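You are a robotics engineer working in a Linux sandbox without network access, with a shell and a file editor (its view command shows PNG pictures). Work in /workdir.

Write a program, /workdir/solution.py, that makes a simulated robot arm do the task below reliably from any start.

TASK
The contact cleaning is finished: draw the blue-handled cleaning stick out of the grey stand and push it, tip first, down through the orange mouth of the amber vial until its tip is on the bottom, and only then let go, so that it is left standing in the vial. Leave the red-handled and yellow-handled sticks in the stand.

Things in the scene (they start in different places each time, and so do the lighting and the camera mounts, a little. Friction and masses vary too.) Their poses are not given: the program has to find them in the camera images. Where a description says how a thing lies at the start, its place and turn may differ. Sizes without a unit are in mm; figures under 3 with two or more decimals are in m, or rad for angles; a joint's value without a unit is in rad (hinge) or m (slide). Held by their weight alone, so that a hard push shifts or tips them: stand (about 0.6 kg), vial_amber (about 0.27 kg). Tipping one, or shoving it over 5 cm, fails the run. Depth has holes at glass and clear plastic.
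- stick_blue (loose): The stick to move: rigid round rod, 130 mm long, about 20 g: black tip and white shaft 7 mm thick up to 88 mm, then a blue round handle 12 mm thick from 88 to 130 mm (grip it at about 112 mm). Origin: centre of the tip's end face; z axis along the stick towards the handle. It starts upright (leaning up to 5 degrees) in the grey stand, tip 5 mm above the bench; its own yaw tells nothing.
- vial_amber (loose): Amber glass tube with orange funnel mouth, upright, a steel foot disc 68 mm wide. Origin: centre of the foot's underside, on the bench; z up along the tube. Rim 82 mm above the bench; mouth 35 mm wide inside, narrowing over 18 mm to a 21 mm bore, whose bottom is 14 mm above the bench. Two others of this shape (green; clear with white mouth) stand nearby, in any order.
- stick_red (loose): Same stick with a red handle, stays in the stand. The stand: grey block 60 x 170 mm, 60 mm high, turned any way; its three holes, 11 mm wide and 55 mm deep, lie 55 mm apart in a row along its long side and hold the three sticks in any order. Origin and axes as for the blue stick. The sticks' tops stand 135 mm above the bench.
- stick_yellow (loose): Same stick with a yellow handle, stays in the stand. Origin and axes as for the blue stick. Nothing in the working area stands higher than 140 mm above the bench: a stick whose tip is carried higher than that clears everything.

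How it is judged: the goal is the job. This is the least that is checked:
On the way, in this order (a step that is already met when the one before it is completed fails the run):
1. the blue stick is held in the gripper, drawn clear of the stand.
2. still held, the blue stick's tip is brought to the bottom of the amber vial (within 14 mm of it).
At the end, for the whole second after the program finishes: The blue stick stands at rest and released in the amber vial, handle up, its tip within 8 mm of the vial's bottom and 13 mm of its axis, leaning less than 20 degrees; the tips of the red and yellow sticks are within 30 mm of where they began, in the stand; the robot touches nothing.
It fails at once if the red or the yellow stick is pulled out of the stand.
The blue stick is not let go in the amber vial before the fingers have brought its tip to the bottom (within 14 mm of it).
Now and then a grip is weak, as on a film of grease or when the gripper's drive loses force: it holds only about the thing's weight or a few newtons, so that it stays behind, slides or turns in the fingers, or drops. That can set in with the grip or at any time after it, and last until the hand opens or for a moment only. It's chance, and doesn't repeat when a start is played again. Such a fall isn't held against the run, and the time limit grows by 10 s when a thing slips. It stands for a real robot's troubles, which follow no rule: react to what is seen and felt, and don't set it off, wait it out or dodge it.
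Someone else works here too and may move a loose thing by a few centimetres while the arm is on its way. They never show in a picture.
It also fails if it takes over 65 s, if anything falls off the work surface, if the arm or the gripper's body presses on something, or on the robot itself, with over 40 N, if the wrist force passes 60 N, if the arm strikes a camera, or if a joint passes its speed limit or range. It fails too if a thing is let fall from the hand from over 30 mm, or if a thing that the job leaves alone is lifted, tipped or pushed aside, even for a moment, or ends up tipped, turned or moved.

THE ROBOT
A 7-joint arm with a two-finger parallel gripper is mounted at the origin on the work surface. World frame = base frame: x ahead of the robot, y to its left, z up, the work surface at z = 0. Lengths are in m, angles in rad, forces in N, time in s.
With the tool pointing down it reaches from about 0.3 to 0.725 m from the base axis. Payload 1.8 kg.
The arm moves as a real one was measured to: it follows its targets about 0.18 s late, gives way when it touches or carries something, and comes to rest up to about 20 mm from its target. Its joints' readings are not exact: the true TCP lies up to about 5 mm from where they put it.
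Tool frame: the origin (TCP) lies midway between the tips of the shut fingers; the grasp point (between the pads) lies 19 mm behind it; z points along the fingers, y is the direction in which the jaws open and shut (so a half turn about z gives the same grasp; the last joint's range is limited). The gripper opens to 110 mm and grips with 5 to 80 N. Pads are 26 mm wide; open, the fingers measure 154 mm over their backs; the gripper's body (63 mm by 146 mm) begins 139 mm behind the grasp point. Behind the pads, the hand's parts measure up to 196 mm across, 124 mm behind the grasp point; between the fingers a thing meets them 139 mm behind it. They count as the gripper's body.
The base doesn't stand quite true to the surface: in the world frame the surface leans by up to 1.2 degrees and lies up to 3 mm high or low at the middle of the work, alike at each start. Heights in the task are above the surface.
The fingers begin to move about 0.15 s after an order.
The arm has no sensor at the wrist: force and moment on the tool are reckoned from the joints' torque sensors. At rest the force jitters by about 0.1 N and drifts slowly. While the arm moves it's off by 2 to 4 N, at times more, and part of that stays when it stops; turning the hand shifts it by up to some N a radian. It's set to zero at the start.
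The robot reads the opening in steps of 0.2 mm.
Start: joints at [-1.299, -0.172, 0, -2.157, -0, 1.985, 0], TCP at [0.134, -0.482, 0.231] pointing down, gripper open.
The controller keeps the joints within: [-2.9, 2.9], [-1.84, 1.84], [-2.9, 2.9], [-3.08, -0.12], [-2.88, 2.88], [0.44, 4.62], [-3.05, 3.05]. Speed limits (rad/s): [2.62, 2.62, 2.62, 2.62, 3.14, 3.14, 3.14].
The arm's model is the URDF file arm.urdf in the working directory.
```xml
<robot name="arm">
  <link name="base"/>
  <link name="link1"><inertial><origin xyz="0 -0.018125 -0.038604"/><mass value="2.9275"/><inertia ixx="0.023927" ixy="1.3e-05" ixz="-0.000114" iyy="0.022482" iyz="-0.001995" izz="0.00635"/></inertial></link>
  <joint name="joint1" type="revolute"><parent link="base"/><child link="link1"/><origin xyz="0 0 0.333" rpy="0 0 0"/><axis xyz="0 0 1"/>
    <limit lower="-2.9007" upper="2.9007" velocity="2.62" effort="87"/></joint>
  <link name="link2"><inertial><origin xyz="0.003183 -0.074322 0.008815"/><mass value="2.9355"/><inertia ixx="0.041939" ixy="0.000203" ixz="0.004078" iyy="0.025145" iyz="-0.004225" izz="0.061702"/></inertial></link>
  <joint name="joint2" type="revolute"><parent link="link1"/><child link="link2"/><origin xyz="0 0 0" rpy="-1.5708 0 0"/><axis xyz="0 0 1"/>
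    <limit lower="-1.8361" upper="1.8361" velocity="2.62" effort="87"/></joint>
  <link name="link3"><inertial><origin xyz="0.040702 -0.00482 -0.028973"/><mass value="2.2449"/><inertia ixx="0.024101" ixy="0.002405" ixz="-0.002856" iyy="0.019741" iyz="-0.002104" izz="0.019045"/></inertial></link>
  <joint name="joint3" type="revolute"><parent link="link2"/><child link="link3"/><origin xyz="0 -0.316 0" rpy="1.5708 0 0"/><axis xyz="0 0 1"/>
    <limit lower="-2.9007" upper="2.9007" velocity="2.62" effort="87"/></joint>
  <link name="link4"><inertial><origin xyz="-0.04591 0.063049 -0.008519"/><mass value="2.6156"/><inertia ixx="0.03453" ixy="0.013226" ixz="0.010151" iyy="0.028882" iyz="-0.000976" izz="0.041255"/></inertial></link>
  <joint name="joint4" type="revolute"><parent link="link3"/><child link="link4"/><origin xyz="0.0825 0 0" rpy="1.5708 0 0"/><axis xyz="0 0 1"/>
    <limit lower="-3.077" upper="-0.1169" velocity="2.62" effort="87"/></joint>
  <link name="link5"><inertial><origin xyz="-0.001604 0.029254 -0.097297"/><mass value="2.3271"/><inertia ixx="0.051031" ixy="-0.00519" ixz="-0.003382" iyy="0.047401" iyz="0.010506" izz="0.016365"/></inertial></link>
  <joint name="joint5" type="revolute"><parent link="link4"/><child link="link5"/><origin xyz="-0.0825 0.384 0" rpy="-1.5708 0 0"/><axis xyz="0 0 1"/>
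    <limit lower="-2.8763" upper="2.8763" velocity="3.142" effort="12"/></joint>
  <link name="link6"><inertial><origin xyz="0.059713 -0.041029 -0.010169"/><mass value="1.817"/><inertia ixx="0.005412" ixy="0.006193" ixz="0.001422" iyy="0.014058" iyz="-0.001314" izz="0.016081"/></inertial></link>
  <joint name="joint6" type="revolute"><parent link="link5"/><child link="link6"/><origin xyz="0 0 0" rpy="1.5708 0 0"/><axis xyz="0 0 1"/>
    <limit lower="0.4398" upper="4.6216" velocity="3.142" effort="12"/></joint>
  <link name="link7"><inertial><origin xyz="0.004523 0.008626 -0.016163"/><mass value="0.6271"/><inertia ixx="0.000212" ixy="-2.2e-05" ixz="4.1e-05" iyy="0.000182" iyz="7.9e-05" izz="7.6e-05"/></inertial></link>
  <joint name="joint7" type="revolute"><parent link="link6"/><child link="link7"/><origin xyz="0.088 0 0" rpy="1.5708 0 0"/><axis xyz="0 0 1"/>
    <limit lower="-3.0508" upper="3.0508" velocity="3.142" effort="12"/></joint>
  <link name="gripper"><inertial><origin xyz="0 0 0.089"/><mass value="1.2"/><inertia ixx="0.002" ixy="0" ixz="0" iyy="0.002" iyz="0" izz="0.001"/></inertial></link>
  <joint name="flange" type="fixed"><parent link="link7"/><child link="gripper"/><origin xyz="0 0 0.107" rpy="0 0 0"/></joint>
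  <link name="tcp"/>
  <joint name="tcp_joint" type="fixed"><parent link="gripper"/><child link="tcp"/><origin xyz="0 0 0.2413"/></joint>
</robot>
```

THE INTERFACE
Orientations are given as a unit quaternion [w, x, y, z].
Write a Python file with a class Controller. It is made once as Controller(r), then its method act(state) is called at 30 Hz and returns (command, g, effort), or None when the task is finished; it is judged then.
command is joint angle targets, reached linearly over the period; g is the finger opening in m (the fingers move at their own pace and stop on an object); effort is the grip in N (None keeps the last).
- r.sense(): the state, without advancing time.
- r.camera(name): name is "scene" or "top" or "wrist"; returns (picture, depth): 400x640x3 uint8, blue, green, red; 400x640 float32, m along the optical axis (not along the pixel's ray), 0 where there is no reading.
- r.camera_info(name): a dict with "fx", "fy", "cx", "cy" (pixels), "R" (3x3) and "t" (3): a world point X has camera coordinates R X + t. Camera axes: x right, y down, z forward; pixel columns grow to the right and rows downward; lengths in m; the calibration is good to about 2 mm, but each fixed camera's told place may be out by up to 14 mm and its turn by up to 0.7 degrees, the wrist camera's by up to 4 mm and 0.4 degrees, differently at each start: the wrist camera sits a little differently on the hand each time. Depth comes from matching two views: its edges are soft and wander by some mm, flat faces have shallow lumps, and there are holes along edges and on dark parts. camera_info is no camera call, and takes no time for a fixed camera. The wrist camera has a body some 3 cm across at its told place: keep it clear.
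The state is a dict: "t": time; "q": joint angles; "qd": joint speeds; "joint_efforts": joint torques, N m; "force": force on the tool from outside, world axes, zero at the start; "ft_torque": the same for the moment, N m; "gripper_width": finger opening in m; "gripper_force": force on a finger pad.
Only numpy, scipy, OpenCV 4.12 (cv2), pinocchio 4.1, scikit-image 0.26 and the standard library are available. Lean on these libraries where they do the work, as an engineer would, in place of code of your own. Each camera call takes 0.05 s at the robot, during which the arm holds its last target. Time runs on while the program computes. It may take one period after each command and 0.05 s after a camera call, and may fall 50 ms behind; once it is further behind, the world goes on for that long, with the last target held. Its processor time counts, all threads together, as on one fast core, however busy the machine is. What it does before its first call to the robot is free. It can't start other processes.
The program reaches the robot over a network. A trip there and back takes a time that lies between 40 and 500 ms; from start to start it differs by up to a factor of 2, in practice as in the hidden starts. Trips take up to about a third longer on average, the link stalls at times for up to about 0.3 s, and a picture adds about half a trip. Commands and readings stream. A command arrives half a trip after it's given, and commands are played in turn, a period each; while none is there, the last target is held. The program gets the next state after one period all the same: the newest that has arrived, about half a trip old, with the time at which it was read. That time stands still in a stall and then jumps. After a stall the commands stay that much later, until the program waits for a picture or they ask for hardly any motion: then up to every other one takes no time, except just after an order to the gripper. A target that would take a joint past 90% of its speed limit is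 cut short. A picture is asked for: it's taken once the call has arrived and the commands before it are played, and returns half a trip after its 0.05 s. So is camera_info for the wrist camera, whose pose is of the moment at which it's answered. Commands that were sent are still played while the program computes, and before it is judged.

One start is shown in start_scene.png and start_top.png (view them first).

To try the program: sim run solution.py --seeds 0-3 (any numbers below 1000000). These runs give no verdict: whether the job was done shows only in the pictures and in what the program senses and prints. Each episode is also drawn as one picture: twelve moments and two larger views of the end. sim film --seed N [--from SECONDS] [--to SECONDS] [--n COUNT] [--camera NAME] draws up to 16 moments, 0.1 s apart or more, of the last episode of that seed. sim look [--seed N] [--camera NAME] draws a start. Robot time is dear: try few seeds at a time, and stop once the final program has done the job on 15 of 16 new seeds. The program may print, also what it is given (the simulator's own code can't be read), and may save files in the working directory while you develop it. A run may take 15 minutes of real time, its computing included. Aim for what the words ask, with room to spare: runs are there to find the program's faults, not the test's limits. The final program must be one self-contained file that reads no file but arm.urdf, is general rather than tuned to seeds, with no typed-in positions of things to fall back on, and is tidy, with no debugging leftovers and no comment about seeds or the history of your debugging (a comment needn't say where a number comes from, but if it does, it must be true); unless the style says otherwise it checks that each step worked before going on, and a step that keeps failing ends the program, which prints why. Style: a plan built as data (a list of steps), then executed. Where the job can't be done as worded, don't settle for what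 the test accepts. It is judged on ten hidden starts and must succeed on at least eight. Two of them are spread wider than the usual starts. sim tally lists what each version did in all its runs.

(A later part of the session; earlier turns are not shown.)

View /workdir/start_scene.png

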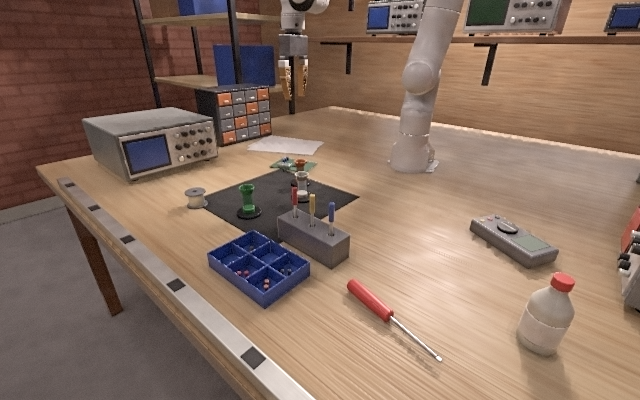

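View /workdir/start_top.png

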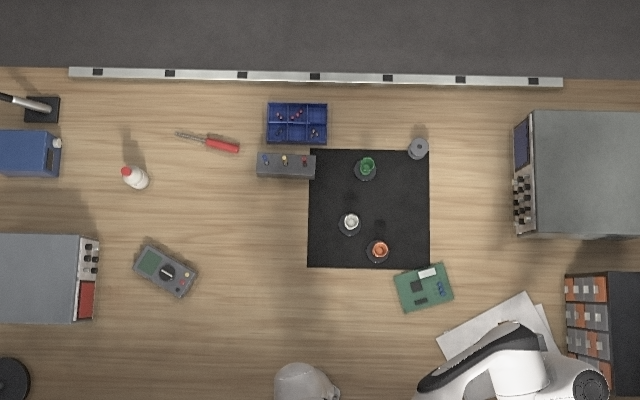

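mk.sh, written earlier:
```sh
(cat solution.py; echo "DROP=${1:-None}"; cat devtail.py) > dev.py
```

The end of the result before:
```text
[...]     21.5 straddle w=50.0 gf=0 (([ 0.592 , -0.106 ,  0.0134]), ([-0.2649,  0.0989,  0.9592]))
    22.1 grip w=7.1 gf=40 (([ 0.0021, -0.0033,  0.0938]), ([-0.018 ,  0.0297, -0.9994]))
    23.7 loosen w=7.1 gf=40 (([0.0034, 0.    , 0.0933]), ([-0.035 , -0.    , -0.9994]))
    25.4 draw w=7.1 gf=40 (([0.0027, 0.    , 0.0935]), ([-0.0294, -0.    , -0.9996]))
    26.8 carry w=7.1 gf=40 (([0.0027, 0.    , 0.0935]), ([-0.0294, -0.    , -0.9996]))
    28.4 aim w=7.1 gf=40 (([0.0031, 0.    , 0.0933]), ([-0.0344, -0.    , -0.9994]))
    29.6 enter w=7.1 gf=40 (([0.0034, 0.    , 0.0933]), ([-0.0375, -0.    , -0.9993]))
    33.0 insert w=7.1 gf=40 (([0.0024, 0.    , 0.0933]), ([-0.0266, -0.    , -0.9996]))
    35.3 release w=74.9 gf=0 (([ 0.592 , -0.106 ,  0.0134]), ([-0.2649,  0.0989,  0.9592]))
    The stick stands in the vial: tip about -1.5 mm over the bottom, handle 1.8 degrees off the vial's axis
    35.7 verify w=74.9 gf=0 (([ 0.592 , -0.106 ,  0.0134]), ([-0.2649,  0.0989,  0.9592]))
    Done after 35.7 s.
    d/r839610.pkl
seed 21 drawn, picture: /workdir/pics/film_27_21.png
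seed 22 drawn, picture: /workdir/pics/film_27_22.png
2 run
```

```bash
cd /workdir; sh mk.sh "('carry',13,8,.014)"; sim run dev.py --seeds 23-26 | sed 's/array//g; s/ m \[.*//' | grep -v "survey\|release\|verify w"
```

```text
seed 23: ran (45.53 s, 0.67 s of it while the program computed)
  peaks (forces smoothed over 0.04 s; joint_speed as a share of its limit): {'wrist_N': 6.46, 'joint_speed': 0.5}; upsets: ['vial_amber was moved 27 mm at 2.0 s']
  printed:
    3.3 search w=109.9 gf=0 None
    4.7 study w=60.0 gf=0 (([0.586 , 0.1348, 0.0109]), ([-0.0141, -0.0125,  0.9998]))
    7.5 straddle w=50.0 gf=0 (([0.5865, 0.1342, 0.0109]), ([-0.0183, -0.0101,  0.9998]))
    8.0 grip w=7.6 gf=39 (([-0.0002, -0.001 ,  0.0937]), ([-0.0002,  0.0065, -1.    ]))
    10.1 s, loosen failed: the grip is weak
    13.6 search w=109.9 gf=0 (([0.5865, 0.1342, 0.0109]), ([-0.0183, -0.0101,  0.9998]))
    15.0 study w=60.0 gf=0 (([0.5837, 0.1344, 0.0108]), ([-0.008 , -0.0068,  0.9999]))
    17.5 straddle w=50.0 gf=0 (([0.5854, 0.1361, 0.0109]), ([-0.0195, -0.0225,  0.9996]))
    18.0 grip w=6.9 gf=40 (([-0.0008, -0.0017,  0.0936]), ([ 0.0044,  0.0081, -1.    ]))
    19.1 loosen w=6.9 gf=40 (([0.0001, 0.    , 0.0931]), ([-0.0058, -0.    , -1.    ]))
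    20.9 draw w=6.9 gf=40 (([-0.    ,  0.    ,  0.0932]), ([-0.0057, -0.    , -1.    ]))
    22.2 s, carry failed: the stick has slipped out of the fingers
    24.4 search w=109.9 gf=0 (([0.5854, 0.1361, 0.0109]), ([-0.0195, -0.0225,  0.9996]))
    25.8 study w=60.0 gf=0 (([ 0.5666, -0.0422,  0.0172]), ([-0.213 , -0.1191,  0.9698]))
    30.1 straddle w=50.0 gf=0 (([ 0.5603, -0.0304,  0.0178]), ([-0.1672, -0.223 ,  0.9604]))
    30.6 grip w=6.9 gf=40 (([-0.0018, -0.0003,  0.093 ]), ([ 0.0144, -0.0015, -0.9999]))
    32.2 loosen w=6.9 gf=40 (([-0.0042,  0.    ,  0.0927]), ([ 0.0263, -0.    , -0.9997]))
    34.0 draw w=6.9 gf=40 (([-0.0045,  0.    ,  0.0927]), ([ 0.0296, -0.    , -0.9996]))
    35.3 carry w=6.9 gf=40 (([-0.0045,  0.    ,  0.0927]), ([ 0.0296, -0.    , -0.9996]))
    37.0 aim w=6.9 gf=40 (([-0.0039,  0.    ,  0.0928]), ([ 0.0257, -0.    , -0.9997]))
    38.1 enter w=6.9 gf=40 (([-0.0044,  0.    ,  0.0926]), ([ 0.0318, -0.    , -0.9995]))
    41.4 insert w=6.9 gf=40 (([-0.0039,  0.    ,  0.0928]), ([ 0.0254, -0.    , -0.9997]))
    The stick stands in the vial: tip about -0.8 mm over the bottom, handle 1.0 degrees off the vial's axis
    Done after 44.1 s.
    d/r966319.pkl
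seed 24: ran (53.58 s, 0.72 s of it while the program computed)
  peaks (forces smoothed over 0.04 s; joint_speed as a share of its limit): {'wrist_N': 5.34, 'joint_speed': 0.58}; upsets: ['vial_amber was moved 35 mm at 13.3 s']
  printed:
    3.8 search w=109.9 gf=0 None
    5.2 study w=60.0 gf=0 (([0.4198, 0.2532, 0.0037]), ([-0.0256, -0.0021,  0.9997]))
    7.7 straddle w=50.0 gf=0 (([0.4188, 0.2545, 0.0036]), ([-0.0126, -0.011 ,  0.9999]))
    8.3 grip w=8.9 gf=40 (([0.0002, 0.0001, 0.0935]), ([-0.0019, -0.004 , -1.    ]))
    9.4 loosen w=8.9 gf=40 (([0.0004, 0.    , 0.0933]), ([-0.0092, -0.    , -1.    ]))
    11.2 draw w=8.9 gf=40 (([0.    , 0.    , 0.0933]), ([-0.0078, -0.    , -1.    ]))
    14.4 s, carry failed: the stick has slipped out of the fingers
    16.9 search w=109.9 gf=0 (([0.4188, 0.2545, 0.0036]), ([-0.0126, -0.011 ,  0.9999]))
    18.4 study w=60.0 gf=0 (([0.4599, 0.2101, 0.0038]), ([ 0.8727, -0.4873,  0.0295]))
    31.5 straddle w=35.9 gf=0 (([0.4589, 0.2101, 0.0067]), ([ 0.8767, -0.4807,  0.019 ]))
    32.0 grip w=7.8 gf=40 (([0.0754, 0.0006, 0.0683]), ([-0.7525, -0.0021, -0.6585]))
    33.5 loosen w=7.8 gf=40 (([0.0726, 0.    , 0.0698]), ([-0.7334, -0.    , -0.6798]))
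    35.3 draw w=7.8 gf=40 (([0.0724, 0.    , 0.0692]), ([-0.7353, -0.    , -0.6778]))
    39.8 carry w=7.8 gf=40 (([0.0733, 0.    , 0.0696]), ([-0.7367, -0.    , -0.6762]))
    41.3 aim w=7.8 gf=40 (([0.0732, 0.    , 0.0696]), ([-0.7369, -0.    , -0.676 ]))
    42.5 enter w=7.8 gf=40 (([0.0731, 0.    , 0.0696]), ([-0.7361, -0.    , -0.6769]))
    46.0 insert w=7.8 gf=40 (([0.0756, 0.    , 0.0674]), ([-0.7555, -0.    , -0.6552]))
    The stick stands in the vial: tip about -1.3 mm over the bottom, handle 0.9 degrees off the vial's axis
    Done after 52.2 s.
    d/r145347.pkl
seed 25: ran (53.85 s, 0.82 s of it while the program computed)
  peaks (forces smoothed over 0.04 s; joint_speed as a share of its limit): {'wrist_N': 8.7, 'joint_speed': 0.58}
  printed:
    3.8 search w=109.9 gf=0 None
    5.2 study w=60.0 gf=0 (([0.3857, 0.2386, 0.0039]), ([-0.0214, -0.0017,  0.9998]))
    7.8 straddle w=50.0 gf=0 (([0.3863, 0.24  , 0.0038]), ([-0.0262, -0.0119,  0.9996]))
    8.3 grip w=8.9 gf=40 (([-0.0001, -0.0005,  0.0937]), ([-0.0019,  0.005 , -1.    ]))
    9.4 loosen w=8.9 gf=40 (([0.0001, 0.    , 0.0934]), ([-0.0104, -0.    , -0.9999]))
    11.2 draw w=8.9 gf=40 (([0.0003, 0.    , 0.0933]), ([-0.0155, -0.    , -0.9999]))
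    12.8 s, carry failed: the stick has slipped out of the fingers
    15.0 search w=109.9 gf=0 (([0.3863, 0.24  , 0.0038]), ([-0.0262, -0.0119,  0.9996]))
    16.6 study w=60.0 gf=0 (([0.4673, 0.1391, 0.0039]), ([ 0.6735, -0.7387,  0.0266]))
    29.5 straddle w=35.9 gf=0 (([0.4675, 0.14  , 0.0071]), ([ 0.6682, -0.7439,  0.011 ]))
    30.0 grip w=7.8 gf=40 (([0.0765, 0.0001, 0.0668]), ([-0.7582, -0.0033, -0.652 ]))
    31.6 loosen w=7.8 gf=40 (([0.0736, 0.    , 0.0684]), ([-0.7382, -0.    , -0.6746]))
    33.4 draw w=7.8 gf=40 (([0.0729, 0.    , 0.0679]), ([-0.7374, -0.    , -0.6754]))
    38.2 carry w=7.8 gf=40 (([0.074 , 0.    , 0.0686]), ([-0.7377, -0.    , -0.6751]))
    39.5 aim w=7.8 gf=40 (([0.0739, 0.    , 0.0683]), ([-0.7379, -0.    , -0.6749]))
    40.7 enter w=7.8 gf=40 (([0.0742, 0.    , 0.0687]), ([-0.739 , -0.    , -0.6737]))
    45.8 insert w=7.8 gf=40 (([0.0769, 0.    , 0.0649]), ([-0.7661, -0.    , -0.6428]))
    The stick stands in the vial: tip about -0.7 mm over the bottom, handle 2.6 degrees off the vial's axis
    Done after 52.4 s.
    d/r773987.pkl
seed 26: ran (52.77 s, 0.88 s of it while the program computed)
  peaks (forces smoothed over 0.04 s; joint_speed as a share of its limit): {'wrist_N': 7.82, 'joint_speed': 0.58}
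  printed:
    3.6 search w=109.9 gf=0 None
    5.1 study w=60.0 gf=0 (([0.5487, 0.151 , 0.0094]), ([-0.0192,  0.0034,  0.9998]))
    7.8 straddle w=50.0 gf=0 (([0.5495, 0.1539, 0.0087]), ([-0.0266, -0.0236,  0.9994]))
    8.4 grip w=8.7 gf=40 (([-0.0003,  0.    ,  0.0941]), ([ 0.0049,  0.0012, -1.    ]))
    9.6 loosen w=8.7 gf=40 (([-0.0006,  0.    ,  0.0937]), ([ 0.0008, -0.    , -1.    ]))
    11.4 draw w=8.7 gf=40 (([-0.0004,  0.    ,  0.0937]), ([-0.0002, -0.    , -1.    ]))
    13.2 s, carry failed: the stick has slipped out of the fingers
    15.6 search w=109.9 gf=0 (([0.5495, 0.1539, 0.0087]), ([-0.0266, -0.0236,  0.9994]))
    17.4 study w=60.0 gf=0 (([0.4934, 0.0104, 0.0074]), ([ 0.2732, -0.9619,  0.0101]))
    29.8 straddle w=35.9 gf=0 (([0.4922, 0.0106, 0.0076]), ([ 0.2799, -0.96  ,  0.0072]))
    30.4 grip w=8.0 gf=40 (([ 0.0878, -0.0001,  0.0482]), ([-0.8611, -0.0013, -0.5084]))
    32.0 loosen w=8.0 gf=40 (([0.0851, 0.    , 0.0503]), ([-0.8454, -0.    , -0.5342]))
    33.9 draw w=8.0 gf=40 (([0.0849, 0.    , 0.0501]), ([-0.8457, -0.    , -0.5336]))
    38.6 carry w=8.0 gf=40 (([0.085 , 0.    , 0.0501]), ([-0.8454, -0.    , -0.5342]))
    40.1 aim w=8.0 gf=40 (([0.085 , 0.    , 0.0501]), ([-0.8459, -0.    , -0.5333]))
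    41.4 enter w=8.0 gf=40 (([0.0852, 0.    , 0.0504]), ([-0.8447, -0.    , -0.5353]))
    45.0 insert w=8.0 gf=40 (([0.0867, 0.    , 0.0474]), ([-0.8616, -0.    , -0.5076]))
    The stick stands in the vial: tip about -1.8 mm over the bottom, handle 1.3 degrees off the vial's axis
    Done after 51.4 s.
    d/r474490.pkl
seed 23 drawn, picture: /workdir/pics/film_31_23.png
seed 24 drawn, picture: /workdir/pics/film_31_24.png
seed 25 drawn, picture: /workdir/pics/film_31_25.png
seed 26 drawn, picture: /workdir/pics/film_31_26.png
4 run
```

View /workdir/pics/film_31_25.png

```bash
cd /workdir; sed -n '/^class Job/,$p' solution.py; python3 -m pyflakes solution.py 2>&1 | head -3; awk 'length>120' solution.py
```

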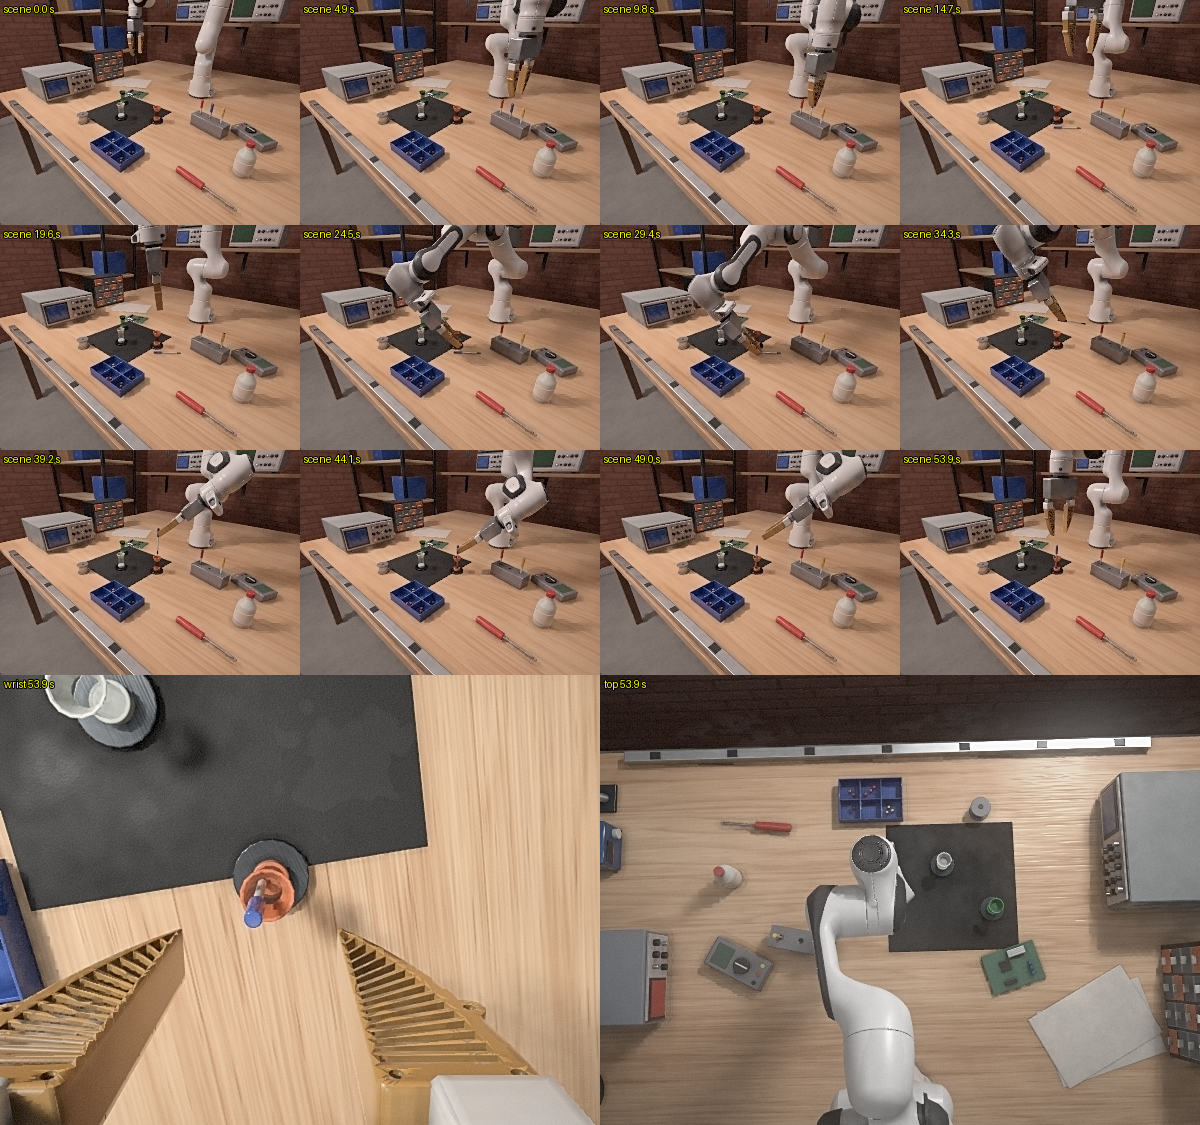

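```text
class Job:
    """The steps of the plan. Each is a generator of commands and raises Failed if it did not work."""

    def __init__(self, robot, arm):
        self.robot, self.arm = robot, arm
        self.lens = self.mount = None     # the wrist camera's optics, and its pose in the tool frame
        self.overview = self.vantage = self.view = None
        self.stand = self.row = self.mouth = None
        self.handle = None                # roughly where the blue handle was last seen or held
        self.stick = None                 # the loose stick, in the world
        self.held = None                  # the gripped stick, in the tool frame

    # Looking

    def look(self):
        picture, depth = self.robot.camera("wrist")
        self.arm.observe(self.robot.sense())
        self.view = View(picture, depth, self.lens, self.arm.pose * self.mount)
        return self.view

    def look_from_top(self):
        info = self.robot.camera_info("top")
        return View(*self.robot.camera("top"), info, camera_pose(info))

    def look_at_loose_stick(self, near, within):
        for _ in range(2):
            stick = find_loose_stick(self.look(), near, within)
            if stick is not None:
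                return stick
        raise Failed("the blue stick is not where it was")

    def look_at_held_stick(self):
        """Measure the stick in the hand. Returns its pose in the world."""
        view = self.look()
        self.check_held()
        self.held = fit_held_stick(view.in_tool(self.arm.pose))
        return self.held.moved(self.arm.pose)

    def is_empty(self):
        return self.arm.width < EMPTY_WIDTH

    def check_held(self):
        if self.is_empty():
            raise Dropped("the stick has slipped out of the fingers")

    def is_standing(self):
        return angle(self.stick.axis, UP) < 30

    def is_askew(self):
        return angle(self.held.axis, -UP) > 15

    # Poses and moves

    def upright_pose(self, along, point, turn=np.eye(3)):
        """The tool pose that holds the stick upright through the point, after an optional turn."""
        rotation = turn @ self.arm.target.rotation
        rotation = swivel(rotation @ self.held.axis, self.view.bench.normal) @ rotation
        return pin.SE3(rotation, point - rotation @ self.held.at(along))

    def hand_down(self, point):
        """The tool pointing down at the point, its jaws across the stand's row."""
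        return pin.SE3(frame(-UP, self.row), point)

    def swing_to(self, pose):
        postures = self.arm.postures(pose)
        if not postures:
            raise Failed("the place is out of reach")
        yield from self.arm.swing(min(postures, key=self.arm.swing_time))

    def rise_to(self, height):
        tool = self.arm.target
        if tool.translation[2] < height - 0.005:
            yield from self.arm.line(shifted(tool, (height - tool.translation[2]) * UP))

    def free_posture(self, high, low, obstacles, load=()):
        """Joint angles for pose `high` that are safe to swing to, and to go down from to `low`."""
        arm = self.arm
        descent = [blend(high, low, u) for u in np.linspace(0.2, 1, 5)]
        if not all(obstacles.fits(tool, arm.opening) for tool in descent[::-1]):
            return None
        for first in sorted(arm.postures(high), key=arm.swing_time):
            last = arm.ik(low, first)
            swing = (arm.fk(arm.ref + u * (first - arm.ref)) for u in np.linspace(0, 1, 15))
            carried = np.vstack([HAND_BODY, np.zeros(3), *load])
            if last is not None and np.abs(last - first).max() < 1 and all(obstacles.clears(carried, t) for t in swing):
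                return first
        return None

    # Steps

    def survey(self):
        """Place the wrist camera by the fingers it sees; find stand and vial from above."""
        yield from self.arm.fingers(WIDE_OPEN)
        self.lens = self.robot.camera_info("wrist")
        self.arm.observe(self.robot.sense())
        self.mount = self.arm.pose.inverse() * camera_pose(self.lens)
        self.mount = shifted(self.mount, -finger_offset(self.look().in_tool(self.arm.pose), self.arm.width))
        self.overview = self.look_from_top()
        self.stand, row = find_stand(self.overview)
        roomy = np.cross(self.stand, UP) + self.stand      # keeps the last joint well within its range
        self.row = row if row @ roomy > 0 else -row
        self.mouth = find_mouth(self.overview)

    def search(self):
        """With an empty hand, find the blue handle: in the stand, or wherever it has fallen."""
        yield from self.arm.fingers(0.06 if self.arm.target.translation[2] < 0.15 else WIDE_OPEN)
        yield from self.rise_to(0.2)
        self.arm.opening = WIDE_OPEN
        last_known = self.stand if self.handle is None else self.handle
        for place in (last_known, self.stand, self.mouth, 0.35 * (self.stand + self.mouth)):
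            hints = new_blue(self.look_from_top(), self.overview)[:1] if self.handle is not None else []
            for centre in (*hints, place):
                if (yield from self.spot_handle(centre)):
                    return
        raise Failed("the blue stick is nowhere to be seen")

    def spot_handle(self, centre):
        """Look down on a place from high up. Returns whether the blue handle is seen."""
        point = centre[:2] - 0.03 * self.row[:2]
        point *= np.clip(np.linalg.norm(point), 0.33, 0.64) / np.linalg.norm(point)
        yield from self.swing_to(self.hand_down(np.r_[point, 0.27 if self.handle is None else 0.34]))
        self.vantage = self.look()
        stick = find_loose_stick(self.vantage, centre, 0.5)
        if stick is not None:
            self.handle = stick.at(GRIP_AT)
        return stick is not None

    def study(self):
        """Measure the stick's pose from just above it."""
        self.arm.opening = 0.06
        for _ in range(4):
            top = self.view.bench.at_height(self.handle, 0.175)
            yield from self.swing_to(self.hand_down(top - 0.005 * self.row))
            self.stick = self.look_at_loose_stick(self.handle, 0.15)
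            moved = np.linalg.norm((self.stick.at(GRIP_AT) - self.handle)[:2])
            self.handle = self.stick.at(GRIP_AT)
            if moved < 0.012:
                return
        raise Failed("the blue stick keeps moving")

    def straddle(self):
        """Bring the open fingers to either side of the handle."""
        yield from (self.straddle_standing() if self.is_standing() else self.straddle_fallen())

    def straddle_standing(self):
        self.arm.opening = 0.05
        obstacles = HeightMap([self.view], self.stick)
        for yaw in np.radians([0, 30, -30, 60, 90, 120]):
            heading = pin.exp3(yaw * UP) @ self.row
            grasp = pin.SE3(frame(-self.stick.axis, heading), self.stick.at(GRIP_AT - GRASP_DEPTH))
            if obstacles.fits(grasp, self.arm.opening):
                break
        else:
            raise Failed("there is no room for the fingers beside the handle")
        for depth in (-0.012, STICK_LENGTH - GRIP_AT + GRASP_DEPTH):
            for _ in range(3):
                aimed = self.stick
                yield from self.arm.line(pin.SE3(frame(-aimed.axis, heading), aimed.at(STICK_LENGTH - depth)))
                self.stick = self.look_at_loose_stick(aimed.at(GRIP_AT), 0.1)
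                if self.stick.gap(aimed) < 0.002:
                    break
                if depth > 0 and self.stick.gap(aimed) > 0.008:
                    raise Failed("the blue stick was moved")
            else:
                raise Failed("the fingers do not centre on the handle")

    def fallen_grasp(self, tilt, along):
        """The hand leaning back over the handle's end, with the pads' lower corners on the handle."""
        forward = unit(across(-self.stick.axis, UP))
        tilt = np.radians(min(tilt, angle(self.stick.axis, UP)))
        rotation = frame(np.sin(tilt) * forward - np.cos(tilt) * UP, forward)
        corner = self.stick.at(along) - (HANDLE_RADIUS - 0.001) * UP
        return pin.SE3(rotation, corner + PAD_HALF_WIDTH * rotation[:, 0])

    def straddle_fallen(self):
        arm = self.arm
        obstacles = HeightMap([self.overview, self.vantage, self.view], self.stick)
        yield from self.rise_to(0.24)
        for tilt, arm.opening, along in FALLEN_GRASPS:
            grasp = self.fallen_grasp(tilt, along)
            over = pin.SE3(grasp.rotation, self.view.bench.at_height(grasp.translation, CARRY_HEIGHT + 0.035))
            q = self.free_posture(over, grasp, obstacles)
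            if q is not None:
                break
        else:
            raise Failed("there is no room to grip the fallen stick")
        yield from arm.swing(q)
        for height in (0.04, 0.010):
            aimed = self.stick
            yield from arm.line(shifted(self.fallen_grasp(tilt, along), height * UP))
            self.stick = self.look_at_loose_stick(aimed.at(GRIP_AT), 0.05)
            if self.stick.gap(aimed) > 0.012:
                raise Failed("the fallen stick has rolled on")
        yield from arm.line(shifted(self.fallen_grasp(tilt, along), 0.008 * UP))
        yield from arm.feel(-0.021 * UP, 0.015)
        yield from arm.relax()
        yield from arm.line(shifted(arm.pose, 0.0007 * UP))

    def grip(self):
        """Close on the handle; the pads must meet it and carry the force ordered."""
        yield from self.arm.fingers(0.0)
        yield from self.arm.rest(0.15)
        if not 0.004 < self.arm.width < 0.016:
            raise Failed(f"the fingers closed to {self.arm.width * 1000:.1f} mm, not on the handle")
        self.held = self.stick.moved(self.arm.pose.inverse())
        if self.arm.state["gripper_force"] < 0.7 * GRIP_FORCE:
            raise Failed(f"the pads press with only {self.arm.state['gripper_force']:.0f} N")

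    def loosen(self):
        """Lift a little, straightening a standing stick in its hole; set it back if it slips."""
        lift, gripped = 0.02 * self.view.bench.normal, self.arm.target
        before = self.held
        if self.is_standing():
            yield from self.arm.line(self.upright_pose(HOLE_MIDDLE, self.stick.at(HOLE_MIDDLE) + lift))
        else:
            yield from self.arm.line(shifted(gripped, lift))
        self.look_at_held_stick()
        slid = before.along(self.held.at(GRIP_AT)) - GRIP_AT
        if slid < -0.006 or self.arm.state["gripper_force"] < 0.7 * GRIP_FORCE:
            yield from self.arm.line(shifted(gripped, max(0, -slid) * UP))
            raise Failed("the grip is weak")

    def draw(self):
        """Lift the stick straight up until its tip clears everything."""
        for _ in range(3):
            stick = self.held.moved(self.arm.target)
            lack = CARRY_HEIGHT - min(self.view.bench.height(stick.at(along)) for along in (0, STICK_LENGTH))
            if lack < 0.008:
                return
            yield from self.arm.line(shifted(self.arm.target, lack * self.view.bench.normal))
            self.look_at_held_stick()
        raise Failed("the stick does not come up with the hand")

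    def carry(self):
        """Bring the stick, upright, over the amber vial."""
        if self.is_askew():
            yield from self.carry_askew()
        else:
            above = self.view.bench.at_height(self.mouth, CARRY_HEIGHT)
            turn = swivel(unit(across(self.arm.target.translation, UP)), unit(across(above, UP)))
            yield from self.swing_to(self.upright_pose(0, above, turn))
        self.check_held()

    def carry_askew(self):
        """The hand must be tilted to hold the stick upright: choose the side from which it comes."""
        arm, bench = self.arm, self.view.bench
        obstacles = HeightMap([self.overview, self.vantage])
        choices = []
        for yaw in np.radians(np.arange(0, 360, 20)):
            over, inserted = (self.upright_pose(0, bench.at_height(self.mouth, height), pin.exp3(yaw * UP))
                              for height in (CARRY_HEIGHT + 0.02, RIM_HEIGHT - VIAL_DEPTH - 0.005))
            if obstacles.fits(inserted, RELEASE_OPENING):
                q = self.free_posture(over, inserted, obstacles, load=[self.held.tip, self.held.at(0.05)])
                if q is not None:
                    cramped = np.maximum(0, 0.8 - np.minimum(q - arm.LOW, arm.HIGH - q)).sum()
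                    choices.append((arm.swing_time(q) + 5 * cramped, q))
        if not choices:
            raise Failed("there is no room for the tilted hand at the vial")
        yield from arm.swing(min(choices, key=lambda c: c[0])[1])
        self.look_at_held_stick()
        yield from arm.line(self.upright_pose(0, bench.at_height(self.mouth, RIM_HEIGHT + 0.025)))

    def sight_tip(self):
        """The tip's distance from the vial's axis and its height over the rim, from one picture."""
        tip = self.look_at_held_stick().tip
        self.mouth, normal = fit_mouth(self.view, self.mouth), self.view.bench.normal
        return np.linalg.norm(across(tip - self.mouth, normal)), (tip - self.mouth) @ normal

    def aim(self):
        """Hold the tip just over the middle of the mouth."""
        for _ in range(5):
            aside, height = self.sight_tip()
            normal = self.view.bench.normal
            lean = angle(self.arm.pose.rotation @ self.held.axis, normal)
            if aside < 0.003 and abs(height - AIM_HEIGHT) < 0.006 and lean < 2:
                return
            if height < AIM_HEIGHT - 0.006:
                yield from self.arm.line(shifted(self.arm.target, (AIM_HEIGHT - height) * normal))
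            yield from self.arm.line(self.upright_pose(0, self.mouth + AIM_HEIGHT * normal))
        raise Failed("the tip does not centre over the mouth")

    def enter(self):
        """Dip the tip into the mouth and make sure that the vial is still around it."""
        inside = self.mouth - ENTRY_DEPTH * self.view.bench.normal
        way = inside - self.held.moved(self.arm.target).tip
        if (yield from self.arm.feel(way, 0.025, until=self.is_empty)):
            yield from self.arm.relax()
        aside, height = self.sight_tip()
        if aside > 0.006 or height > 0:
            raise Failed(f"the tip is {aside * 1000:.0f} mm off the middle of the mouth")
        if aside > 0.002:
            yield from self.arm.line(self.upright_pose(0, self.mouth + height * self.view.bench.normal))

    def insert(self):
        """Push the stick down the bore until the bottom stops it, or pushes it back in the fingers."""
        arm, normal, start = self.arm, self.view.bench.normal, self.held

        def way_left():
            return max(0, (self.held.moved(arm.target).tip - self.mouth) @ normal + VIAL_DEPTH)

        touched = yield from arm.feel(-max(0.001, way_left() - 0.010) * normal, 0.04, 6.0, self.is_empty)
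        for _ in range(3):
            if not touched:
                self.check_held()
                touched = yield from arm.feel(-(way_left() + 0.014) * normal, 0.015, until=self.is_empty)
            self.check_held()
            yield from arm.rest(0.15)
            aside, height = self.sight_tip()
            down = height + VIAL_DEPTH < 0.005
            if aside > (0.013 if down else 0.005):
                raise Failed(f"the tip is {aside * 1000:.0f} mm off the vial's axis")
            if down and (touched or start.along(self.held.tip) > 0.002):
                return
            yield from arm.relax()
            touched = False
        raise Failed("the tip does not reach the bottom")

    def release(self):
        """Let go and take the hand away."""
        yield from self.arm.relax()
        yield from self.arm.fingers(RELEASE_OPENING)
        if self.arm.width < 0.06:
            raise Failed("the fingers do not open")
        tool = self.arm.target
        yield from self.arm.line(shifted(tool, 0.03 * UP - 0.045 * tool.rotation[:, 2]))

    def verify(self):
        """The stick must be seen standing on the vial's bottom."""
        if self.is_askew():
            yield from self.rise_to(0.2)
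            yield from self.swing_to(self.hand_down(self.view.bench.at_height(self.mouth, 0.2)))
        yield from self.arm.rest(0.2)
        top = self.look_at_loose_stick(self.mouth, 0.1).at(STICK_LENGTH)
        normal = self.view.bench.normal
        span = top - (fit_mouth(self.view, self.mouth) - VIAL_DEPTH * normal)
        excess, lean = np.linalg.norm(span) - STICK_LENGTH, angle(unit(span), normal)
        report = f"tip about {excess * 1000:.1f} mm over the bottom, handle {lean:.1f} degrees off the vial's axis"
        if abs(excess) > 0.007 or lean > 17:
            raise Failed(report)
        print("The stick stands in the vial:", report)


# Ways to grip a fallen stick, best first: tilt of the hand (degrees), opening, place on the stick.
FALLEN_GRASPS = [(tilt, opening, along) for tilt in (40, 30, 20, 12)
                 for opening in (0.036, 0.022) for along in (0.112, 0.122, 0.100)]

Step = collections.namedtuple("Step", "name action resume tries")

# A failed step is taken up again from `resume`; a dropped stick always from "search".
PLAN = [
    Step("survey", Job.survey, resume="survey", tries=3),
    Step("search", Job.search, resume="search", tries=2),
    Step("study", Job.study, resume="search", tries=3),
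    Step("straddle", Job.straddle, resume="search", tries=3),
    Step("grip", Job.grip, resume="search", tries=4),
    Step("loosen", Job.loosen, resume="search", tries=4),
    Step("draw", Job.draw, resume="draw", tries=4),
    Step("carry", Job.carry, resume="draw", tries=3),
    Step("aim", Job.aim, resume="draw", tries=4),
    Step("enter", Job.enter, resume="aim", tries=4),
    Step("insert", Job.insert, resume="draw", tries=4),
    Step("release", Job.release, resume="release", tries=2),
    Step("verify", Job.verify, resume="search", tries=2),
]


class Controller:
    def __init__(self, r):
        cv2.setNumThreads(1)
        self.arm = Arm()
        self.job = Job(r, self.arm)
        self.commands = self.execute(PLAN)

    def act(self, state):
        self.arm.observe(state)
        if self.arm.opening == 0 and not self.job.is_empty():
            self.job.handle = self.arm.pose.translation.copy()
        return next(self.commands, None)

    def execute(self, plan):
        names = [step.name for step in plan]
        failures = collections.Counter()
        index = 0
        while index < len(plan):
            step = plan[index]
            try:
                yield from step.action(self.job)
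                index += 1
            except Failed as why:
                failures[step.name] += 1
                print(f"{self.arm.state['t']:.1f} s, {step.name} failed: {why}")
                if failures[step.name] >= step.tries:
                    print(f"Giving up: {step.name} failed {step.tries} times.")
                    return
                index = names.index("search" if isinstance(why, Dropped) else step.resume)
        print(f"Done after {self.arm.state['t']:.1f} s.")
```

```bash
cd /workdir; python3 - <<'E'
s=open('solution.py').read()
def rep(a,b):
    global s
    assert s.count(a)==1,(s.count(a),a)
    s=s.replace(a,b)
rep('''            above = self.view.bench.at_height(self.mouth, CARRY_HEIGHT)
            turn = swivel(unit(across(self.arm.target.translation, UP)), unit(across(above, UP)))
            yield from self.swing_to(self.upright_pose(0, above, turn))
        self.check_held()
''','''            yield from self.carry_straight()
        self.check_held()

    def carry_straight(self):
        """Stop a little short of the vial, where the fingers do not hide it from the camera."""
        above = self.view.bench.at_height(self.mouth, CARRY_HEIGHT)
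        turn = swivel(unit(across(self.arm.target.translation, UP)), unit(across(above, UP)))
        over = self.upright_pose(0, above, turn)
        for short in (0.025, 0.08):
            yield from self.swing_to(shifted(over, -short * across(over.rotation[:, 0], UP)))
            self.check_held()
            if self.update_mouth(self.look()):
                return
        raise Failed("the amber vial is not to be seen from above it")
''')
rep('''    def is_empty(self):''','''    def update_mouth(self, view):
        """Take the vial's place from this view if it shows. Returns whether it does."""
        try:
            self.mouth = fit_mouth(view, self.mouth)
        except Failed:
            return False
        return True

    def is_empty(self):''')
rep('''        stick = find_loose_stick(self.vantage, centre, 0.5)
''','''        self.update_mouth(self.vantage)
        stick = find_loose_stick(self.vantage, centre, 0.5)
''')
rep('''            yield from self.arm.line(self.upright_pose(0, self.mouth + AIM_HEIGHT * normal))
''','''            level = max(height, AIM_HEIGHT) if aside > 0.05 else AIM_HEIGHT
            yield from self.arm.line(self.upright_pose(0, self.mouth + level * normal))
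''')
rep('''        yield from self.arm.fingers(0.06 if self.arm.target.translation[2] < 0.15 else WIDE_OPEN)
''','''        if self.arm.opening == 0:
            yield from self.arm.fingers(self.free_opening)
''')
rep('''        """Close on the handle; the pads must meet it and carry the force ordered."""
''','''        """Close on the handle; the pads must meet it and carry the force ordered."""
        self.free_opening = self.arm.opening
''')
rep('''        self.held = None                  # the gripped stick, in the tool frame
''','''        self.held = None                  # the gripped stick, in the tool frame
        self.free_opening = None          # an opening for which there was room where it was gripped
''')
rep('''            yield from self.rise_to(0.2)
            yield from self.swing_to(self.hand_down(self.view.bench.at_height(self.mouth, 0.2)))''','''            yield from self.rise_to(0.23)
            yield from self.swing_to(self.hand_down(self.view.bench.at_height(self.mouth, 0.22)))''')
rep('''        self.overview = self.vantage = self.view = None
        self.stand = self.row = self.mouth = None
''','''        self.overview = None              # the top camera's first view
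        self.vantage = self.view = None   # the wrist camera's last view from high up, and its very last
        self.stand = self.row = None      # the stand's centre and the direction of its row of holes
        self.mouth = None                 # the centre of the amber vial's rim
''')
rep('''        """Measure the stick in the hand. Returns its pose in the world."""''','''        """Measure the stick in the hand. Returns its pose in the world."""''')
rep('''        self.handle = None  ''','''        self.handle = None  ''')
open('solution.py','w').write(s)
E
awk 'length>120' solution.py; sed -n 1,30p solution.py; sim run solution.py --seeds 100-107
```

```text
"""Move the blue cleaning stick from the grey stand into the amber vial.

The top camera tells roughly where the stand and the vial are. Everything fine is measured with
the wrist camera, relative to the fingers: the stick in the stand, the stick in the hand, the
vial's mouth. The bottom of the vial is found by touch. PLAN lists the steps and where to resume
when one fails; Controller executes it.
"""
import collections

import cv2
import numpy as np
import pinocchio as pin
from scipy.optimize import least_squares

DT = 1 / 30
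EX, EY, UP = np.eye(3)

# The things, in m.
STICK_LENGTH, SHAFT_LENGTH, GRIP_AT = 0.130, 0.088, 0.112
SHAFT_RADIUS, HANDLE_RADIUS = 0.0035, 0.006
BLUR_THINNING = 0.0015                   # by which a free shaft looks thinner in a depth picture
STAND_WIDTH, STAND_LENGTH, STAND_HEIGHT = 0.060, 0.170, 0.060
HOLE_MIDDLE = 0.027                      # along the stick, half way up the hole it stands in
RIM_HEIGHT, VIAL_DEPTH, FUNNEL_DEPTH = 0.082, 0.068, 0.018
MOUTH_RADIUS, BORE_RADIUS, VIAL_WALL = 0.0175, 0.0105, 0.0025
CARRY_HEIGHT = 0.160                     # of the tip; clears everything in the working area
AIM_HEIGHT, ENTRY_DEPTH = 0.014, 0.004   # of the tip, over and under the rim

# The hand.
GRASP_DEPTH, PAD_HALF_WIDTH = 0.019, 0.013
seed 100: ran (23.98 s, 0.42 s of it while the program computed)
  peaks (forces smoothed over 0.04 s; joint_speed as a share of its limit): {'wrist_N': 7.52, 'joint_speed': 0.48}
  printed:
    The stick stands in the vial: tip about -1.4 mm over the bottom, handle 0.1 degrees off the vial's axis
    Done after 22.6 s.
seed 101: ran (23.78 s, 0.33 s of it while the program computed)
  peaks (forces smoothed over 0.04 s; joint_speed as a share of its limit): {'wrist_N': 7.23, 'joint_speed': 0.46}
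  printed:
    The stick stands in the vial: tip about -1.4 mm over the bottom, handle 0.5 degrees off the vial's axis
    Done after 22.4 s.
seed 102: ran (28.95 s, 0.5 s of it while the program computed)
  peaks (forces smoothed over 0.04 s; joint_speed as a share of its limit): {'wrist_N': 6.3, 'joint_speed': 0.46}; upsets: ['vial_amber was moved 26 mm at 17.3 s']
  printed:
    The stick stands in the vial: tip about -0.8 mm over the bottom, handle 1.0 degrees off the vial's axis
    Done after 27.6 s.
seed 103: ran (23.02 s, 0.5 s of it while the program computed)
  peaks (forces smoothed over 0.04 s; joint_speed as a share of its limit): {'wrist_N': 7.85, 'joint_speed': 0.46}; upsets: ['vial_amber was moved 18 mm at 4.0 s']
  printed:
    The stick stands in the vial: tip about -0.6 mm over the bottom, handle 2.8 degrees off the vial's axis
    Done after 21.7 s.
seed 104: ran (23.0 s, 0.15 s of it while the program computed)
  peaks (forces smoothed over 0.04 s; joint_speed as a share of its limit): {'wrist_N': 6.35, 'joint_speed': 0.54}
  printed:
    The stick stands in the vial: tip about -1.6 mm over the bottom, handle 0.2 degrees off the vial's axis
    Done after 21.7 s.
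seed 105: ran (26.67 s, 0.43 s of it while the program computed)
  peaks (forces smoothed over 0.04 s; joint_speed as a share of its limit): {'wrist_N': 5.6, 'joint_speed': 0.48}; upsets: ['vial_amber was moved 29 mm at 16.4 s']
  printed:
    The stick stands in the vial: tip about -1.4 mm over the bottom, handle 1.6 degrees off the vial's axis
    Done after 25.3 s.
seed 106: ran (24.73 s, 0.36 s of it while the program computed)
  peaks (forces smoothed over 0.04 s; joint_speed as a share of its limit): {'wrist_N': 7.39, 'joint_speed': 0.46}
  printed:
    The stick stands in the vial: tip about -1.3 mm over the bottom, handle 1.3 degrees off the vial's axis
    Done after 23.4 s.
seed 107: ran (22.11 s, 0.28 s of it while the program computed)
  peaks (forces smoothed over 0.04 s; joint_speed as a share of its limit): {'wrist_N': 6.16, 'joint_speed': 0.46}
  printed:
    The stick stands in the vial: tip about -1.4 mm over the bottom, handle 1.5 degrees off the vial's axis
    Done after 20.8 s.
seed 100 drawn, picture: /workdir/pics/film_39_100.png
seed 101 drawn, picture: /workdir/pics/film_39_101.png
seed 102 drawn, picture: /workdir/pics/film_39_102.png
seed 103 drawn, picture: /workdir/pics/film_39_103.png
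seed 104 drawn, picture: /workdir/pics/film_39_104.png
seed 105 drawn, picture: /workdir/pics/film_39_105.png
seed 106 drawn, picture: /workdir/pics/film_39_106.png
seed 107 drawn, picture: /workdir/pics/film_39_107.png
8 run
```

```bash
cd /workdir; sim run solution.py --seeds 108-115 | grep -v drawn; sim tally solution.py; python3 - <<'E'
import cv2,numpy as np,glob
T=[]
for s in range(100,116):
    im=cv2.imread(sorted(glob.glob(f'pics/film_*_{s}.png'))[-1])
    t=np.hstack([cv2.resize(im[800:1000,200:360],(180,225)),im[450:675,900:1200]]);cv2.putText(t,str(s),(2,215),0,.7,(0,0,255),2);T.append(t)
cv2.imwrite('m.png',np.vstack([np.hstack(T[i:i+4]) for i in range(0,16,4)]))
E
```

View /workdir/m.png

```text
seed 108: ran (25.24 s, 0.47 s of it while the program computed)
  peaks (forces smoothed over 0.04 s; joint_speed as a share of its limit): {'wrist_N': 5.81, 'joint_speed': 0.47}; upsets: ['vial_amber was moved 27 mm at 14.1 s']
  printed:
    The stick stands in the vial: tip about -0.8 mm over the bottom, handle 0.8 degrees off the vial's axis
    Done after 23.9 s.
seed 109: ran (23.57 s, 0.35 s of it while the program computed)
  peaks (forces smoothed over 0.04 s; joint_speed as a share of its limit): {'wrist_N': 5.09, 'joint_speed': 0.46}
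  printed:
    The stick stands in the vial: tip about -0.6 mm over the bottom, handle 0.4 degrees off the vial's axis
    Done after 22.2 s.
seed 110: ran (23.27 s, 0.38 s of it while the program computed)
  peaks (forces smoothed over 0.04 s; joint_speed as a share of its limit): {'wrist_N': 6.74, 'joint_speed': 0.46}
  printed:
    The stick stands in the vial: tip about -2.0 mm over the bottom, handle 1.0 degrees off the vial's axis
    Done after 21.9 s.
seed 111: ran (23.43 s, 0.42 s of it while the program computed)
  peaks (forces smoothed over 0.04 s; joint_speed as a share of its limit): {'wrist_N': 5.36, 'joint_speed': 0.46}
  printed:
    The stick stands in the vial: tip about -0.4 mm over the bottom, handle 1.5 degrees off the vial's axis
    Done after 22.1 s.
seed 112: ran (34.74 s, 0.47 s of it while the program computed)
  peaks (forces smoothed over 0.04 s; joint_speed as a share of its limit): {'wrist_N': 6.63, 'joint_speed': 0.47}
  printed:
    10.1 s, loosen failed: the grip is weak
    The stick stands in the vial: tip about -1.1 mm over the bottom, handle 1.3 degrees off the vial's axis
    Done after 33.4 s.
seed 113: ran (24.72 s, 0.34 s of it while the program computed)
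  peaks (forces smoothed over 0.04 s; joint_speed as a share of its limit): {'wrist_N': 6.35, 'joint_speed': 0.47}
  printed:
    The stick stands in the vial: tip about -2.1 mm over the bottom, handle 0.5 degrees off the vial's axis
    Done after 23.4 s.
seed 114: ran (22.18 s, 0.42 s of it while the program computed)
  peaks (forces smoothed over 0.04 s; joint_speed as a share of its limit): {'wrist_N': 7.27, 'joint_speed': 0.46}
  printed:
    The stick stands in the vial: tip about -1.5 mm over the bottom, handle 1.5 degrees off the vial's axis
    Done after 20.9 s.
seed 115: ran (25.32 s, 0.38 s of it while the program computed)
  peaks (forces smoothed over 0.04 s; joint_speed as a share of its limit): {'wrist_N': 5.6, 'joint_speed': 0.46}
  printed:
    The stick stands in the vial: tip about -1.6 mm over the bottom, handle 0.8 degrees off the vial's axis
    Done after 24.0 s.
8 run
versions 1-1: 2 runs
version 2, probe2.py: 1 runs, on seeds 3; peak wrist force 1 N, highest fall 0 mm, largest shift of a thing to be left alone 0 mm
version 3, probe3.py: 3 runs, on seeds 4-6; peak wrist force 9 N, highest fall 0 mm, largest shift of a thing to be left alone 0 mm
version 4, dev.py: 4 runs, on seeds 6-9; peak wrist force 9 N, highest fall 0 mm, largest shift of a thing to be left alone 0 mm
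version 5, dev.py: 3 runs, on seeds 8-10; peak wrist force 6 N, highest fall 144 mm, largest shift of a thing to be left alone 0 mm
version 6, dev.py: 2 runs, on seeds 9-10; peak wrist force 6 N, highest fall 140 mm, largest shift of a thing to be left alone 0 mm
version 7, dev.py: 3 runs, on seeds 11-13; peak wrist force 6 N, highest fall 103 mm, largest shift of a thing to be left alone 0 mm
version 8, dev.py: 3 runs, on seeds 14-16; peak wrist force 7 N, highest fall 0 mm, largest shift of a thing to be left alone 0 mm
version 9, dev.py: 1 runs, on seeds 17; peak wrist force 10 N, highest fall 26 mm, largest shift of a thing to be left alone 0 mm
version 10, dev.py: 3 runs, on seeds 18-20; peak wrist force 8 N, highest fall 116 mm, largest shift of a thing to be left alone 0 mm
version 11, dev.py: 2 runs, on seeds 21-22; peak wrist force 7 N, highest fall 96 mm, largest shift of a thing to be left alone 0 mm
version 12, dev.py: 4 runs, on seeds 23-26; peak wrist force 9 N, highest fall 133 mm, largest shift of a thing to be left alone 0 mm
version 13, solution.py as it stands: 16 runs, on seeds 100-115; peak wrist force 8 N, highest fall 0 mm, largest shift of a thing to be left alone 0 mm
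```

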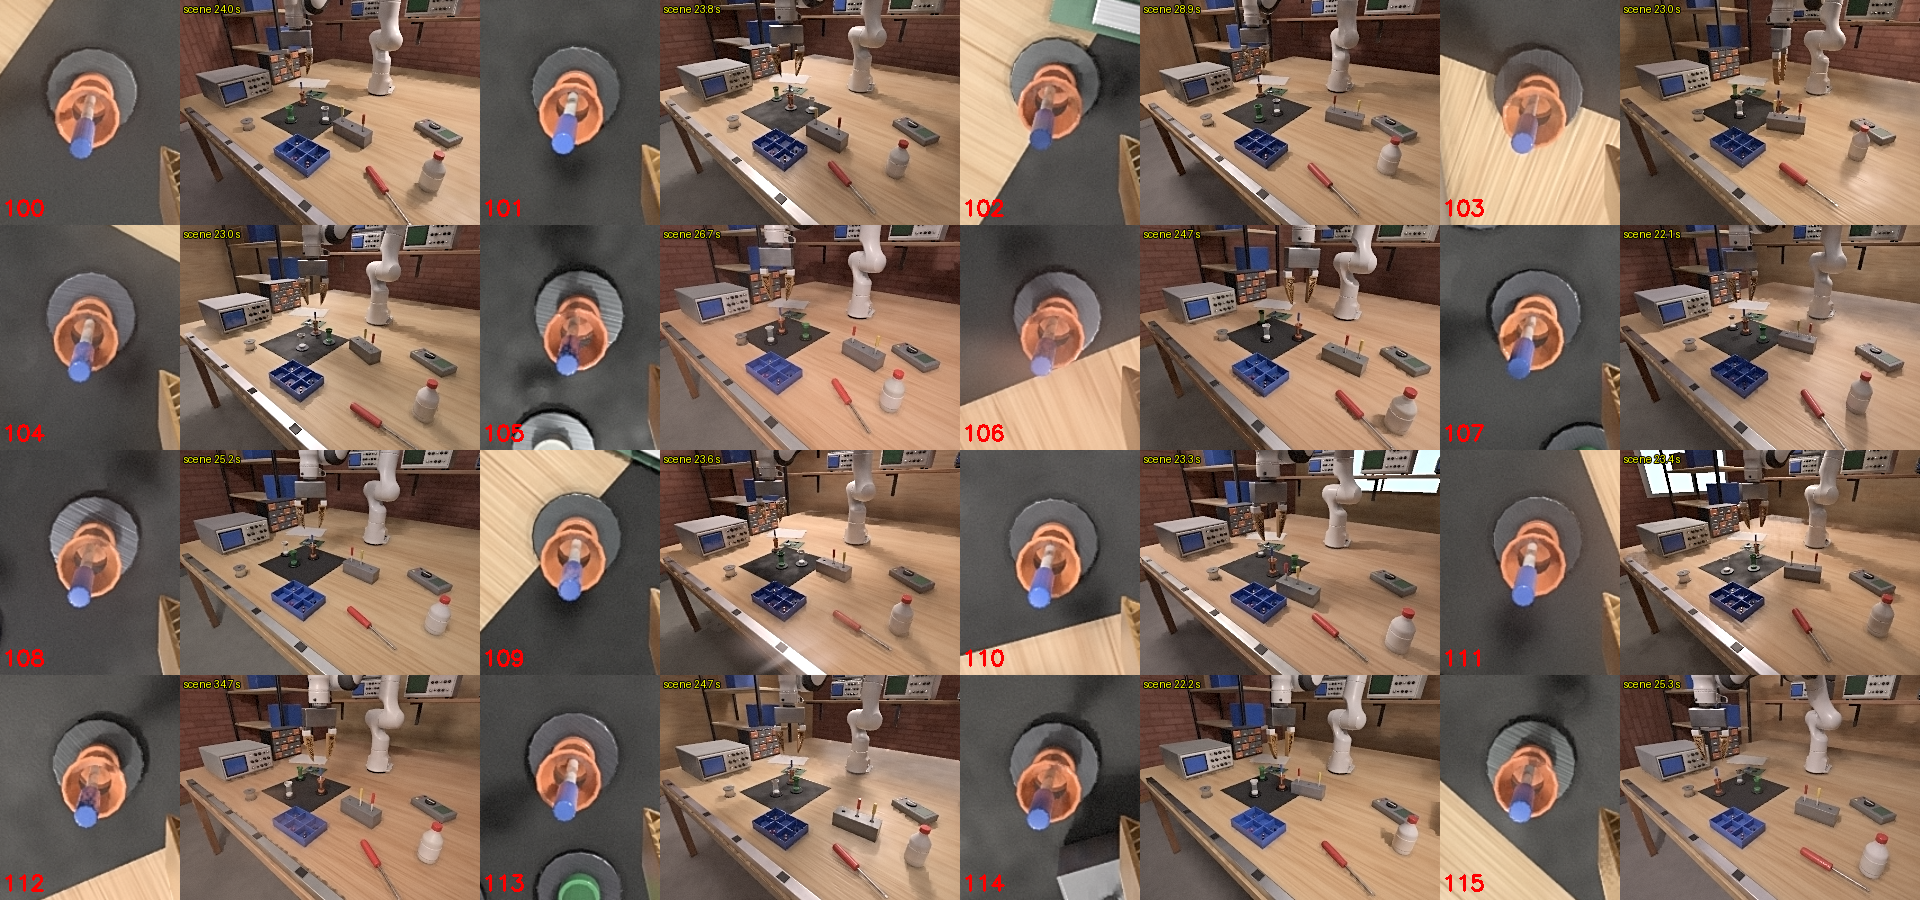

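```bash
cd /workdir; mkdir -p dev && mv d m*.png probe*.py fit*.py v*.py t[12].py off.py ed.py lg.py sv.py marg.py plot.py motion.py dev.py devtail.py mk.sh dev/; rm -rf __pycache__; ls; grep -nic "seed\|debug" solution.py
```

```text
arm.urdf
dev
pics
solution.py
start_scene.png
start_top.png
0
```

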